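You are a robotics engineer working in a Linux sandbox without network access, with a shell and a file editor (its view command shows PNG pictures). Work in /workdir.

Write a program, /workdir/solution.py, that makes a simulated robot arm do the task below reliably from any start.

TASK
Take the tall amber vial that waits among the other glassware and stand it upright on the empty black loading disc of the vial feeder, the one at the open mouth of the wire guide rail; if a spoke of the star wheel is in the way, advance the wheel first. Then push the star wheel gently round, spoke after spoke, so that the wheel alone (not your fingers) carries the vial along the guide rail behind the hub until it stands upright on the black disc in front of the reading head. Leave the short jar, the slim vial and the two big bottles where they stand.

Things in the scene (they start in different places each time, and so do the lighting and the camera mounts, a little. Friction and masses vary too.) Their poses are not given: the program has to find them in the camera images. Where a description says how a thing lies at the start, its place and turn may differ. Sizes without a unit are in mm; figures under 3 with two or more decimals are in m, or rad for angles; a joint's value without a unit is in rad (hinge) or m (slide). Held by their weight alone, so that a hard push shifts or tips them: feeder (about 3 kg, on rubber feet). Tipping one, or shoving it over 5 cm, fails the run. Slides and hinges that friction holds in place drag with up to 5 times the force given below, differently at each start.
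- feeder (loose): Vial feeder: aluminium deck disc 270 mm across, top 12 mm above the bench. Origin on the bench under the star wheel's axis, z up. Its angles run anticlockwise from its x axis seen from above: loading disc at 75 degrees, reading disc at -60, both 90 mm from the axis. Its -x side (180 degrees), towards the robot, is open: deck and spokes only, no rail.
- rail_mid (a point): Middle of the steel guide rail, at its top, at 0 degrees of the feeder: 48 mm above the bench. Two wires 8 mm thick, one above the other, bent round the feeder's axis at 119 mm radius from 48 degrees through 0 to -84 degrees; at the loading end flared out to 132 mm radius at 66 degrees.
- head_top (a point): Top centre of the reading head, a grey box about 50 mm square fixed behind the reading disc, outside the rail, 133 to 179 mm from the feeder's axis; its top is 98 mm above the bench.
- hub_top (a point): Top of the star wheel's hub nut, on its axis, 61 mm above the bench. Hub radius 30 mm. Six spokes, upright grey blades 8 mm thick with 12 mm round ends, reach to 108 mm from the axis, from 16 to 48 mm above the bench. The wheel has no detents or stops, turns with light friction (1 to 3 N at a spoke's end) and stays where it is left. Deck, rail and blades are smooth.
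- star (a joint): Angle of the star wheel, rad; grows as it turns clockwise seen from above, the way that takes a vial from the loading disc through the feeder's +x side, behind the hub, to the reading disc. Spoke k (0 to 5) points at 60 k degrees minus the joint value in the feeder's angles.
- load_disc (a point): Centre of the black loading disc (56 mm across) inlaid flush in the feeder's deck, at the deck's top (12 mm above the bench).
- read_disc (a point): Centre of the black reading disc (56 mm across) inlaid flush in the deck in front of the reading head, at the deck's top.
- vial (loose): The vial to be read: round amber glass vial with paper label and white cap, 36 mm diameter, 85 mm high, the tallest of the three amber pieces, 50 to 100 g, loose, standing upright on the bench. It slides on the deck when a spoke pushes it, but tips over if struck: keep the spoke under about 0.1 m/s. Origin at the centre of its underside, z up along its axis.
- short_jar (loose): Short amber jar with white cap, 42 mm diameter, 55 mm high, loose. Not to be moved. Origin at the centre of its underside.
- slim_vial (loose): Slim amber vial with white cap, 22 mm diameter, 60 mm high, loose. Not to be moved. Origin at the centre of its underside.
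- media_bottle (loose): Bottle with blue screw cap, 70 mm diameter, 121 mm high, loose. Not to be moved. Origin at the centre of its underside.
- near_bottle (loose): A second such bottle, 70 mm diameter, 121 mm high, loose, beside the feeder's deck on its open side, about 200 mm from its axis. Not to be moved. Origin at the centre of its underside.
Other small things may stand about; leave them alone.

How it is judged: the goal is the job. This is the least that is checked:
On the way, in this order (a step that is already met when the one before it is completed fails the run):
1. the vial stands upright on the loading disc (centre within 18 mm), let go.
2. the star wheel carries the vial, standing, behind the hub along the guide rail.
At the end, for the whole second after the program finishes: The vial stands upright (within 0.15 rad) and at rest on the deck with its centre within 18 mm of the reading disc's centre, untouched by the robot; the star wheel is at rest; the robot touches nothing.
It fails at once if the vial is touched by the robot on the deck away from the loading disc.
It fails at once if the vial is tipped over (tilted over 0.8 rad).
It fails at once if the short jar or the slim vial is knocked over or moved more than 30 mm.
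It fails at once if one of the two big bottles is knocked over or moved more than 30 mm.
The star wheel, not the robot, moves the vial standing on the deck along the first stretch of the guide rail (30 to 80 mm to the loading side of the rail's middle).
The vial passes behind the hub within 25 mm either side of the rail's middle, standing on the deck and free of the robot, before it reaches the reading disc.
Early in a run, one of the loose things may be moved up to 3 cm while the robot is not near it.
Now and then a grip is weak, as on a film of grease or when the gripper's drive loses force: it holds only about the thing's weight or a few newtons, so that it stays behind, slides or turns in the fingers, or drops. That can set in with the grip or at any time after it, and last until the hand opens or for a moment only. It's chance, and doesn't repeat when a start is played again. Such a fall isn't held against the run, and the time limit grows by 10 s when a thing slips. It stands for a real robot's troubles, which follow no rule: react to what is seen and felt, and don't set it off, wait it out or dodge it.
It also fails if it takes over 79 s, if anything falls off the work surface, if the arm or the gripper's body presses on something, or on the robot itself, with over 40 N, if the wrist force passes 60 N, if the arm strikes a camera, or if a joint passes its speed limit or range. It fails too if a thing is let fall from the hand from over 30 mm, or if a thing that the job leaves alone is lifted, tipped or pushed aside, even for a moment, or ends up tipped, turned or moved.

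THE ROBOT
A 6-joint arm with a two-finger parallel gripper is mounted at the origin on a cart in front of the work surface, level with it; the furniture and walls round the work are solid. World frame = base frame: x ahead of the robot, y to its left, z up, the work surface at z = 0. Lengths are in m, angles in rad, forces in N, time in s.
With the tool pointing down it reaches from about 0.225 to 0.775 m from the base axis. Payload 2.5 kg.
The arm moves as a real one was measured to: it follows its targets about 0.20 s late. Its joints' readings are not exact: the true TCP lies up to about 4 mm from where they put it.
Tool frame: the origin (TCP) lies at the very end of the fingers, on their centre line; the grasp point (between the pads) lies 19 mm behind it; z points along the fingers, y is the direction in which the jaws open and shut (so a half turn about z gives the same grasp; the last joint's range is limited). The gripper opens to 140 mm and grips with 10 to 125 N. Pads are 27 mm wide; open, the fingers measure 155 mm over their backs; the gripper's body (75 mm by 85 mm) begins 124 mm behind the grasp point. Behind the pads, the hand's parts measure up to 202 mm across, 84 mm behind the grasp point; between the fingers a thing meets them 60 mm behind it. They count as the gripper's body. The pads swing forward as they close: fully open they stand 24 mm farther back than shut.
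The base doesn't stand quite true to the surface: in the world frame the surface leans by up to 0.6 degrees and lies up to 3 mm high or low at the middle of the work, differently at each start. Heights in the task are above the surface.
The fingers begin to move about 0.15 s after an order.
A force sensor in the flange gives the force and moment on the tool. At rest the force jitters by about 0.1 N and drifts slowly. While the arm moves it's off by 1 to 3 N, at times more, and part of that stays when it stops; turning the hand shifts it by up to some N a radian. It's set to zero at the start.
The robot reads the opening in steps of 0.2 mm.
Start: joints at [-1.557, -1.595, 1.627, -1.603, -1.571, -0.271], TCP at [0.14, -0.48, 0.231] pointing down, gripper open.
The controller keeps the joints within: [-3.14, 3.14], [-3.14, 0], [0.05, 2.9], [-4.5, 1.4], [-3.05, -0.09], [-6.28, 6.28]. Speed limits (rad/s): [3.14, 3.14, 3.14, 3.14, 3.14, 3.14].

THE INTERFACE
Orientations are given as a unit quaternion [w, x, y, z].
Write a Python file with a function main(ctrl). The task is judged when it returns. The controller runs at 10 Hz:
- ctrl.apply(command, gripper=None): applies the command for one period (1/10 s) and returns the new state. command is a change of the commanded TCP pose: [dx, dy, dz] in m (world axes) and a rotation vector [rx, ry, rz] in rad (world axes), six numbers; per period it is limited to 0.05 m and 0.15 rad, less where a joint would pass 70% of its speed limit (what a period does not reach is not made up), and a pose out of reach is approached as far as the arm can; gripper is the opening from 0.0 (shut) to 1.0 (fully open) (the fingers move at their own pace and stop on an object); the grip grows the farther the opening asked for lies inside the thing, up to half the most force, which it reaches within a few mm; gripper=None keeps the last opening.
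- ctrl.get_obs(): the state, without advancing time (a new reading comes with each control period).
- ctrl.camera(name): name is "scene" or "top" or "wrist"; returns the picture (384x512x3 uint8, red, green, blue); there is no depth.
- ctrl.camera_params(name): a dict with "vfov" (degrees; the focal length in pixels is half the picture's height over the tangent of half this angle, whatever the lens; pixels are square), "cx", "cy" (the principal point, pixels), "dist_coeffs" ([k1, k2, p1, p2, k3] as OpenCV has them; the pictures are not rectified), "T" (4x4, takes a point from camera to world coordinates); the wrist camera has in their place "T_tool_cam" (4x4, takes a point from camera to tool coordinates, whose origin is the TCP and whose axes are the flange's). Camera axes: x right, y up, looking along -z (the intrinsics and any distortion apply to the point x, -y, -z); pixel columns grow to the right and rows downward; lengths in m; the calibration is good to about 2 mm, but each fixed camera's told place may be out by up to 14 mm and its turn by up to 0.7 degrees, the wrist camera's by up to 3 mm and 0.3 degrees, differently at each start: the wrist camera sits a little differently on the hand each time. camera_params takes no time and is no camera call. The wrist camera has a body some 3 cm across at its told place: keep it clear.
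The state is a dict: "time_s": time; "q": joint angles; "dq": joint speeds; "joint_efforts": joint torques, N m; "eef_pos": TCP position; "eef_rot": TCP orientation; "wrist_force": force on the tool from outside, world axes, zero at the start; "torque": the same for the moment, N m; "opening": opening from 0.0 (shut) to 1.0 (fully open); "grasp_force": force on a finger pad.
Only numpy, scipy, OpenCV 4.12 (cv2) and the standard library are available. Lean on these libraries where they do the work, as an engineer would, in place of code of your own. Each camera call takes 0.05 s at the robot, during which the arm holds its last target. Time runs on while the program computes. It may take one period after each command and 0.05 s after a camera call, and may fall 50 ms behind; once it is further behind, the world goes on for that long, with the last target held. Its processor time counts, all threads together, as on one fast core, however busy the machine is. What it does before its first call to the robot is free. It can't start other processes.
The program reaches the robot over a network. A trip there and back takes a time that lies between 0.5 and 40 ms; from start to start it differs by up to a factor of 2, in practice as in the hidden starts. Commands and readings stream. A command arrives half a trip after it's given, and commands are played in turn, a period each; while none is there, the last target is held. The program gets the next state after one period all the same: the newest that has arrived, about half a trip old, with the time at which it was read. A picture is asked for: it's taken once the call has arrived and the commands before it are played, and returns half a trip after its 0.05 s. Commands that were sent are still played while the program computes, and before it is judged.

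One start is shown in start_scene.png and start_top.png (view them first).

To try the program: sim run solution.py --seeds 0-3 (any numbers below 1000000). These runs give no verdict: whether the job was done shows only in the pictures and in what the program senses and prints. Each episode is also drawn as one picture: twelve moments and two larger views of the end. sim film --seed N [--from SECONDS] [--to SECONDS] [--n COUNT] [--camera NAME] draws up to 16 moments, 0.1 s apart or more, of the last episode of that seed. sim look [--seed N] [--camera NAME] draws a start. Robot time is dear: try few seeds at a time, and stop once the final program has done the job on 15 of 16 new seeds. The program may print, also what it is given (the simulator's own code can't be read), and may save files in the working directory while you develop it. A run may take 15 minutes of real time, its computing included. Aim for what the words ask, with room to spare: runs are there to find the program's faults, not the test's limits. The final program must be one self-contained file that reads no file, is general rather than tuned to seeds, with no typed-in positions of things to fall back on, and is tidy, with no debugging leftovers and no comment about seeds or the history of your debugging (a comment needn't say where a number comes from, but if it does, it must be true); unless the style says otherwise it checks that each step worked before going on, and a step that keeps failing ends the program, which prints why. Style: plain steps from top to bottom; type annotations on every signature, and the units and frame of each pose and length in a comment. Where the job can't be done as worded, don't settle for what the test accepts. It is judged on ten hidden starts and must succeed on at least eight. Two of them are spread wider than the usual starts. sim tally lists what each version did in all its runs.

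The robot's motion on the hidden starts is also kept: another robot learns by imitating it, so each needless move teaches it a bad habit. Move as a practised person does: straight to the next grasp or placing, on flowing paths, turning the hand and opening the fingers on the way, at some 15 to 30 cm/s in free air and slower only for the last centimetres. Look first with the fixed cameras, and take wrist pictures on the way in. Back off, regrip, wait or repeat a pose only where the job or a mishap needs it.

View /workdir/start_scene.png

View /workdir/start_top.png

```bash
cd /workdir; ls -la; sim --help; sim run --help; sim look --help; nproc; python3 -c "import matplotlib; print(1)"
```

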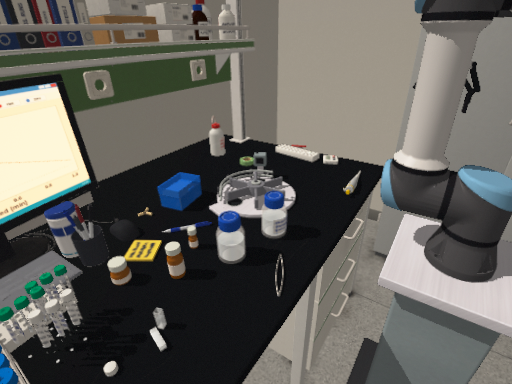

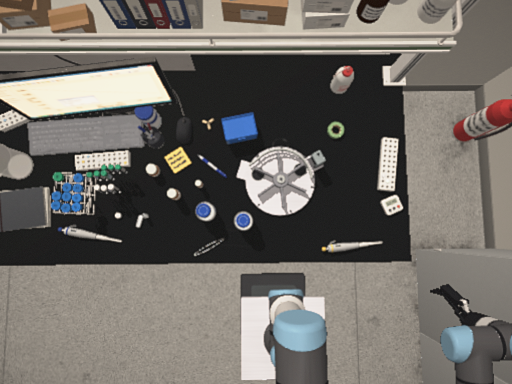

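```text
total 564
drwxr-xr-x  3 agent agent   4096 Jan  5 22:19 .
drwxr-xr-x 23 root  root    4096 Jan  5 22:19 ..
drwxr-xr-x  2 agent agent   4096 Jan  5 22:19 pics
-rw-r--r--  1 agent agent 273118 Jan  1  1970 start_scene.png
-rw-r--r--  1 agent agent 289220 Jan  1  1970 start_top.png
usage: sim [-h] {run,look,film,tally} ...

positional arguments:
  {run,look,film,tally}

options:
  -h, --help            show this help message and exit
usage: sim run [-h] [--seeds SEEDS] [--film] program

positional arguments:
  program

options:
  -h, --help     show this help message and exit
  --seeds SEEDS
  --film
usage: sim look [-h] [--seed SEED] [--camera CAMERA]

options:
  -h, --help       show this help message and exit
  --seed SEED
  --camera CAMERA
4
Traceback (most recent call last):
  File "<string>", line 1, in <module>
    import matplotlib; print(1)
    ^^^^^^^^^^^^^^^^^
ModuleNotFoundError: No module named 'matplotlib'
```

```bash
cd /workdir; mkdir -p data; cat > cap.py <<'E'
import numpy as np, cv2, pickle, os, time
def main(ctrl):
    d={}
    for n in ("scene","top","wrist"):
        d[n]=(ctrl.camera(n),ctrl.camera_params(n))
    d['obs']=ctrl.get_obs()
    k=int(d['top'][0].astype(np.int64).sum()%100000)
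    pickle.dump(d,open(f'data/start_{k}.pkl','wb'))
    print('key',k)
    if len(os.listdir('data'))<2:
        for n in ("scene","top","wrist"): print(d[n][1])
        print(d['obs'])
E
time sim run cap.py --seeds 0-11; ls data pics
```

```text
seed 0: ran (1.51 s)
  peaks (forces smoothed over 0.04 s; joint_speed as a share of its limit): {'wrist_N': 0.03, 'joint_speed': 0.0}
  printed:
    key 73383
seed 1: ran (1.52 s)
  peaks (forces smoothed over 0.04 s; joint_speed as a share of its limit): {'wrist_N': 0.03, 'joint_speed': 0.0}
  printed:
    key 9222
seed 2: ran (1.53 s)
  peaks (forces smoothed over 0.04 s; joint_speed as a share of its limit): {'wrist_N': 0.02, 'joint_speed': 0.0}
  printed:
    key 1017
seed 3: ran (1.5 s)
  peaks (forces smoothed over 0.04 s; joint_speed as a share of its limit): {'wrist_N': 0.02, 'joint_speed': 0.0}
  printed:
    key 60194
seed 4: ran (1.52 s)
  peaks (forces smoothed over 0.04 s; joint_speed as a share of its limit): {'wrist_N': 0.01, 'joint_speed': 0.0}
  printed:
    key 12078
seed 5: ran (1.52 s)
  peaks (forces smoothed over 0.04 s; joint_speed as a share of its limit): {'wrist_N': 0.02, 'joint_speed': 0.0}
  printed:
    key 94
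seed 6: ran (1.49 s)
  peaks (forces smoothed over 0.04 s; joint_speed as a share of its limit): {'wrist_N': 0.03, 'joint_speed': 0.0}
  printed:
    key 37651
seed 7: ran (1.5 s)
  peaks (forces smoothed over 0.04 s; joint_speed as a share of its limit): {'wrist_N': 0.02, 'joint_speed': 0.0}
  printed:
    key 87368
seed 8: ran (1.5 s)
  peaks (forces smoothed over 0.04 s; joint_speed as a share of its limit): {'wrist_N': 0.03, 'joint_speed': 0.0}
  printed:
    key 18518
seed 9: ran (1.51 s)
  peaks (forces smoothed over 0.04 s; joint_speed as a share of its limit): {'wrist_N': 0.04, 'joint_speed': 0.0}
  printed:
    key 59774
seed 10: ran (1.52 s)
  peaks (forces smoothed over 0.04 s; joint_speed as a share of its limit): {'wrist_N': 0.02, 'joint_speed': 0.0}
  printed:
    key 37790
seed 11: ran (1.5 s)
  peaks (forces smoothed over 0.04 s; joint_speed as a share of its limit): {'wrist_N': 0.02, 'joint_speed': 0.0}
  printed:
    key 50507
12 run
data:
start_1017.pkl
start_12078.pkl
start_18518.pkl
start_37651.pkl
start_37790.pkl
start_50507.pkl
start_59774.pkl
start_60194.pkl
start_73383.pkl
start_87368.pkl
start_9222.pkl
start_94.pkl

pics:

real	0m12.569s
user	0m0.021s
sys	0m0.000s
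```

```bash
cd /workdir; i=0; for k in 73383 9222 1017 60194 12078 94 37651 87368 18518 59774 37790 50507; do mv data/start_$k.pkl data/s$i.pkl; i=$((i+1)); done
cat > v.py <<'E'
import pickle,numpy as np,cv2
np.set_printoptions(precision=4,suppress=True)
D=[pickle.load(open(f'data/s{i}.pkl','rb')) for i in range(12)]
for d in D[:3]:
    for n in ("scene","top","wrist"): print(n,d[n][1])
    print(d['obs'])
for n in ('top','scene'):
    cv2.imwrite(f'pics/all_{n}.png',np.vstack([np.hstack([D[r*3+c][n][0] for c in range(3)]) for r in range(4)])[...,::-1])
cv2.imwrite('pics/w.png',D[0]['wrist'][0][...,::-1])
E
python3 v.py
```

View /workdir/pics/all_top.png

View /workdir/pics/all_scene.png

View /workdir/pics/w.png

```text
scene {'vfov': 67.89035930316165, 'cx': 253.94320176524892, 'cy': 191.75384733685274, 'dist_coeffs': array([-0.037,  0.   ,  0.   ,  0.   ,  0.   ]), 'T': array([[-0.8395,  0.2489, -0.4829,  0.0951],
       [-0.5427, -0.4257,  0.7241,  0.6919],
       [-0.0253,  0.87  ,  0.4924,  0.4962],
       [ 0.    ,  0.    ,  0.    ,  1.    ]])}
top {'vfov': 54.823235636381, 'cx': 253.96538664455133, 'cy': 196.06308279917155, 'dist_coeffs': array([0.0099, 0.    , 0.    , 0.    , 0.    ]), 'T': array([[-0.003 ,  0.9952, -0.0983,  0.4063],
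       [-1.    , -0.0034, -0.0041,  0.1172],
       [-0.0044,  0.0983,  0.9951,  1.4227],
       [ 0.    ,  0.    ,  0.    ,  1.    ]])}
wrist {'vfov': 50.743074618265524, 'cx': 254.73088084951797, 'cy': 201.16376374490525, 'dist_coeffs': array([0.0028, 0.    , 0.    , 0.    , 0.    ]), 'T_tool_cam': array([[-0.0011,  0.9732,  0.2301,  0.076 ],
       [ 1.    ,  0.0011,  0.0003, -0.0174],
       [ 0.    ,  0.2301, -0.9732, -0.2242],
       [ 0.    ,  0.    ,  0.    ,  1.    ]])}
{'time_s': 0.2, 'q': array([-1.5573, -1.5945,  1.6272, -1.6035, -1.5708, -0.2713]), 'dq': array([ 0.0005, -0.0002,  0.0006,  0.    ,  0.0006,  0.0002]), 'joint_efforts': array([ -0.0806, -22.5378, -23.7085,  -2.6382,  -0.0122,   0.0002]), 'eef_pos': array([ 0.1405, -0.4799,  0.2312]), 'eef_rot': array([-0.    ,  0.8003, -0.5996, -0.    ]), 'wrist_force': array([-0.2442, -0.0527, -0.2592]), 'torque': array([-0.0131,  0.0011,  0.0014]), 'grasp_force': 0.0, 'opening': 1.0006857142857142}
scene {'vfov': 67.89035930316165, 'cx': 253.94320176524892, 'cy': 191.75384733685274, 'dist_coeffs': array([-0.037,  0.   ,  0.   ,  0.   ,  0.   ]), 'T': array([[-0.8089,  0.2903, -0.5112,  0.1187],
       [-0.5879, -0.4   ,  0.7031,  0.7156],
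       [-0.0003,  0.8693,  0.4942,  0.4881],
       [ 0.    ,  0.    ,  0.    ,  1.    ]])}
top {'vfov': 54.823235636381, 'cx': 253.96538664455133, 'cy': 196.06308279917155, 'dist_coeffs': array([0.0099, 0.    , 0.    , 0.    , 0.    ]), 'T': array([[-0.019 ,  0.9976, -0.0668,  0.4076],
       [-0.9998, -0.0189,  0.0017,  0.1182],
       [ 0.0004,  0.0669,  0.9978,  1.41  ],
       [ 0.    ,  0.    ,  0.    ,  1.    ]])}
wrist {'vfov': 50.743074618265524, 'cx': 254.73088084951797, 'cy': 201.16376374490525, 'dist_coeffs': array([0.0028, 0.    , 0.    , 0.    , 0.    ]), 'T_tool_cam': array([[-0.0011,  0.9732,  0.2301,  0.076 ],
       [ 1.    ,  0.0011,  0.0003, -0.0174],
       [ 0.    ,  0.2301, -0.9732, -0.2242],
       [ 0.    ,  0.    ,  0.    ,  1.    ]])}
{'time_s': 0.2083, 'q': array([-1.5573, -1.5945,  1.6272, -1.6035, -1.5708, -0.2714]), 'dq': array([-0.0004,  0.0004, -0.0002, -0.0006,  0.0003,  0.0007]), 'joint_efforts': array([  0.201 , -22.7998, -23.6961,  -2.6303,   0.011 ,   0.0009]), 'eef_pos': array([ 0.1405, -0.4799,  0.2312]), 'eef_rot': array([ 0.    ,  0.8003, -0.5996, -0.    ]), 'wrist_force': array([-0.1224,  0.0185, -0.0197]), 'torque': array([-0.0077, -0.0021, -0.0057]), 'grasp_force': 0.0, 'opening': 1.0006857142857142}
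scene {'vfov': 67.89035930316165, 'cx': 253.94320176524892, 'cy': 191.75384733685274, 'dist_coeffs': array([-0.037,  0.   ,  0.   ,  0.   ,  0.   ]), 'T': array([[-0.8184,  0.2832, -0.5   ,  0.0869],
       [-0.5746, -0.4136,  0.7063,  0.6974],
       [-0.0068,  0.8653,  0.5012,  0.4936],
       [ 0.    ,  0.    ,  0.    ,  1.    ]])}
top {'vfov': 54.823235636381, 'cx': 253.96538664455133, 'cy': 196.06308279917155, 'dist_coeffs': array([0.0099, 0.    , 0.    , 0.    , 0.    ]), 'T': array([[-0.0306,  0.9944, -0.1012,  0.3866],
       [-0.9994, -0.0319, -0.0117,  0.0961],
       [-0.0148,  0.1008,  0.9948,  1.446 ],
       [ 0.    ,  0.    ,  0.    ,  1.    ]])}
wrist {'vfov': 50.743074618265524, 'cx': 254.73088084951797, 'cy': 201.16376374490525, 'dist_coeffs': array([0.0028, 0.    , 0.    , 0.    , 0.    ]), 'T_tool_cam': array([[-0.0011,  0.9732,  0.2301,  0.076 ],
       [ 1.    ,  0.0011,  0.0003, -0.0174],
       [ 0.    ,  0.2301, -0.9732, -0.2242],
       [ 0.    ,  0.    ,  0.    ,  1.    ]])}
{'time_s': 0.225, 'q': array([-1.5573, -1.5945,  1.6272, -1.6035, -1.5708, -0.2713]), 'dq': array([ 0.0006, -0.0003, -0.0002, -0.0008,  0.    , -0.0002]), 'joint_efforts': array([ -0.1516, -22.4794, -23.7118,  -2.6491,  -0.0094,   0.0074]), 'eef_pos': array([ 0.1405, -0.4799,  0.2312]), 'eef_rot': array([ 0.    ,  0.8003, -0.5996,  0.    ]), 'wrist_force': array([-0.1893,  0.0012, -0.0951]), 'torque': array([ 0.0058, -0.001 ,  0.0012]), 'grasp_force': 0.0, 'opening': 1.0006857142857142}
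```

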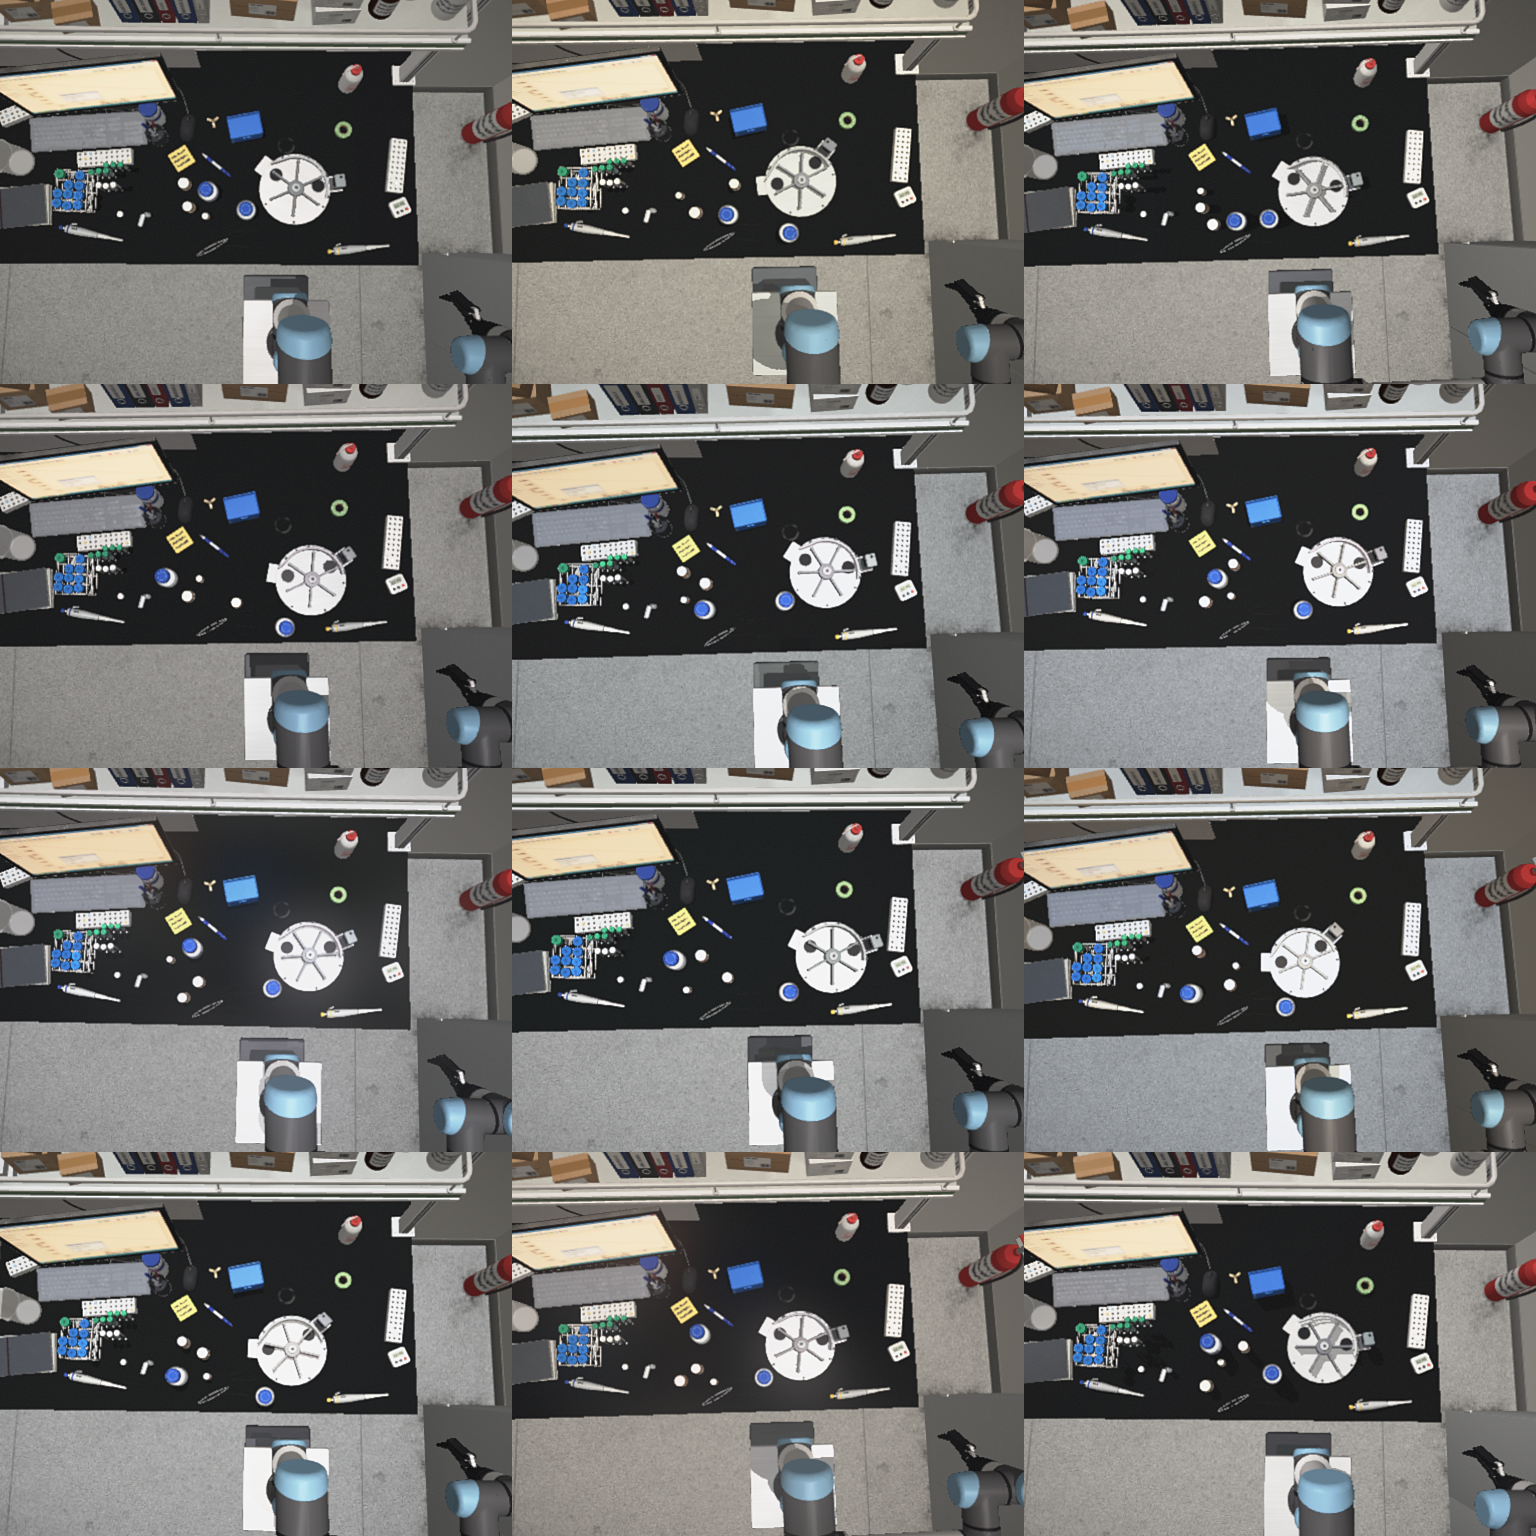

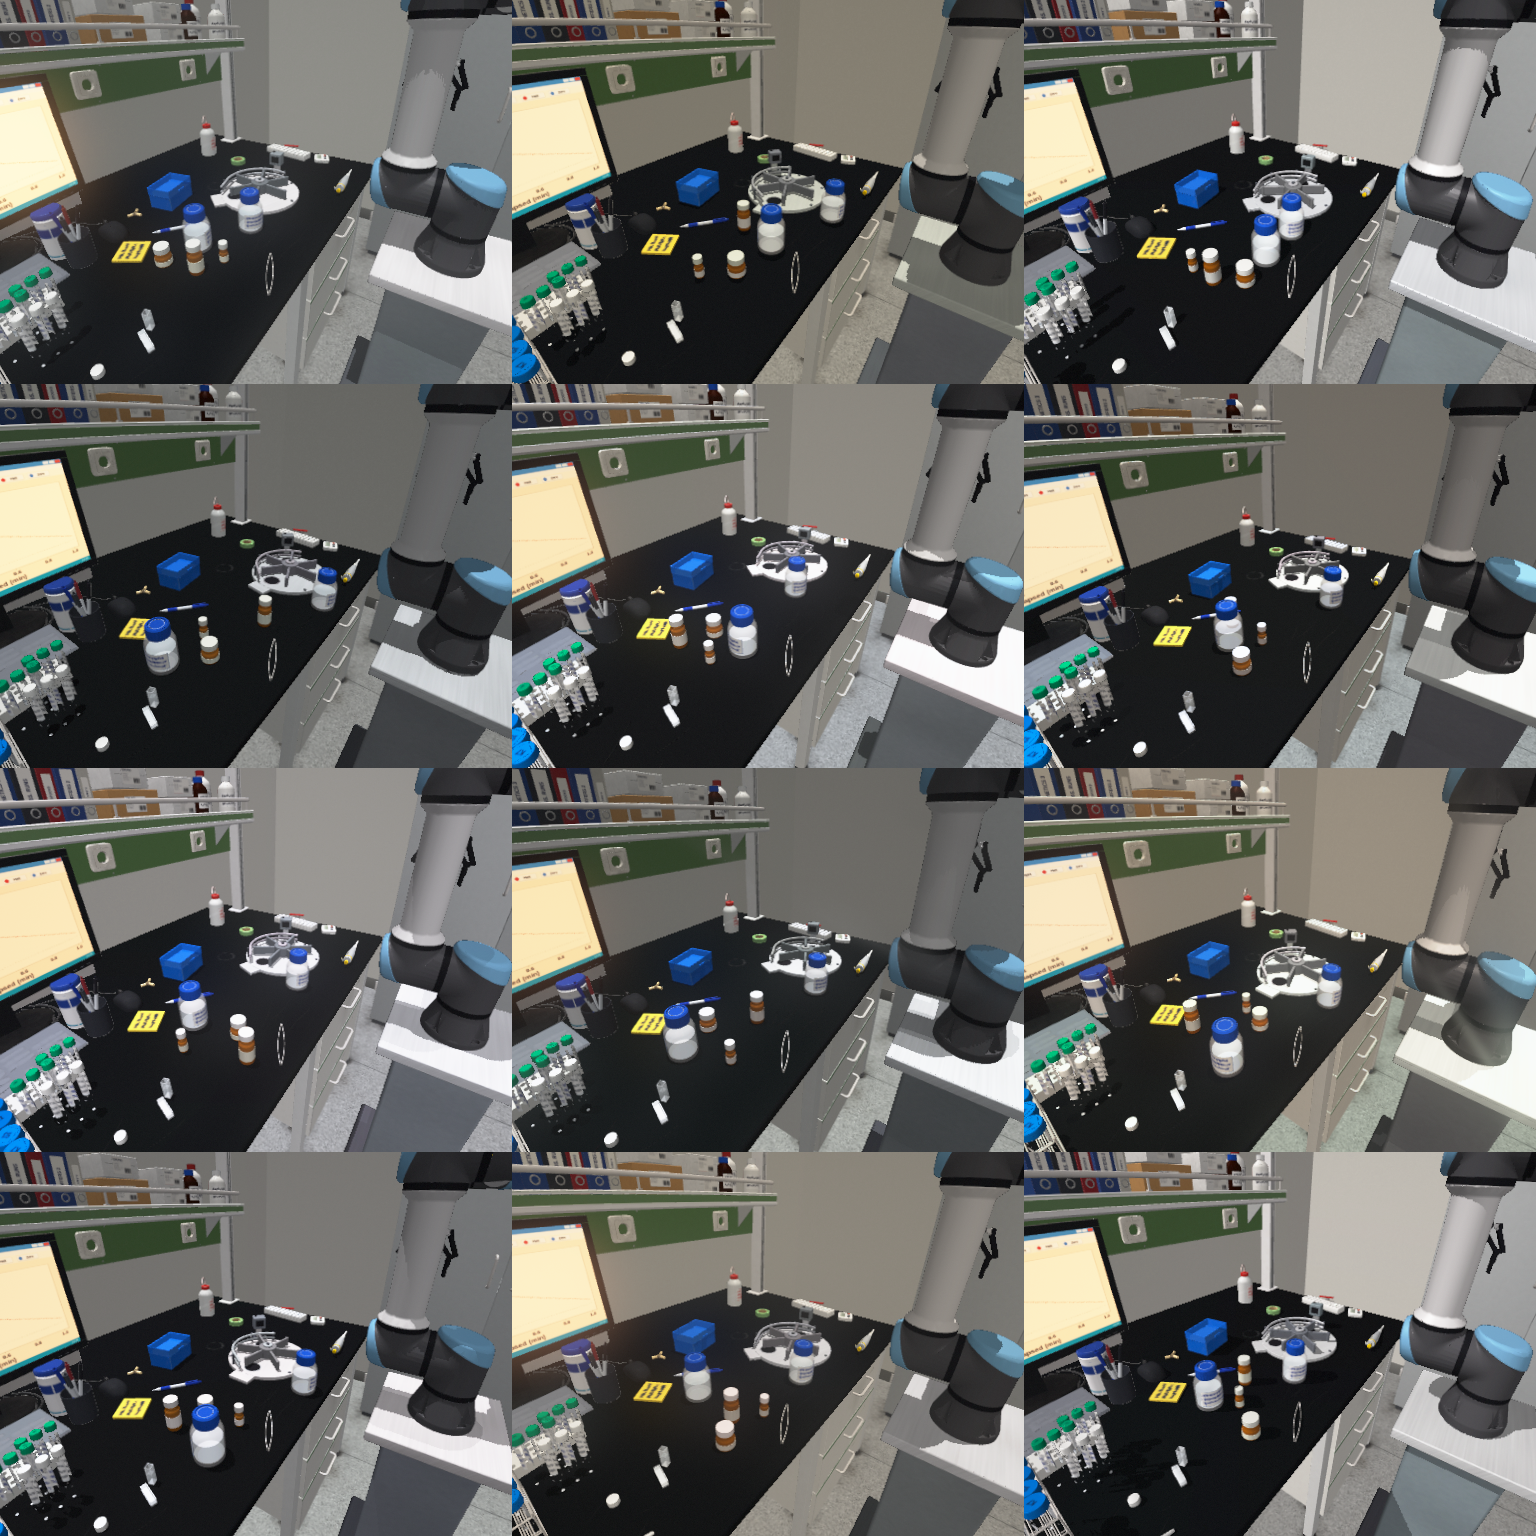

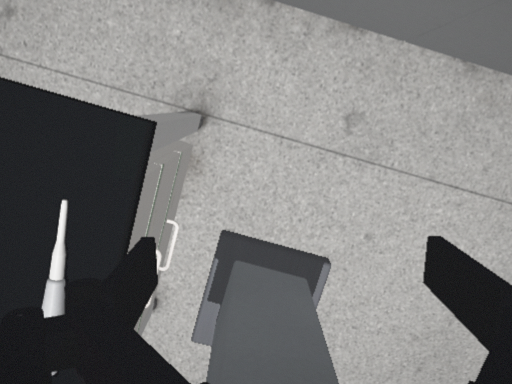

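```bash
cd /workdir; cat > v.py <<'E'
import pickle,numpy as np,cv2
D=[pickle.load(open(f'data/s{i}.pkl','rb')) for i in range(12)]
f=lambda d:cv2.resize(d['top'][0][125:265,130:390],None,fx=3.5,fy=3.5,interpolation=cv2.INTER_CUBIC)
cv2.imwrite(f'pics/z.png',np.vstack([np.hstack([f(D[i]) for i in r]) for r in ((0,1),(2,5),(7,11))])[...,::-1])
E
python3 v.py
```

View /workdir/pics/z.png

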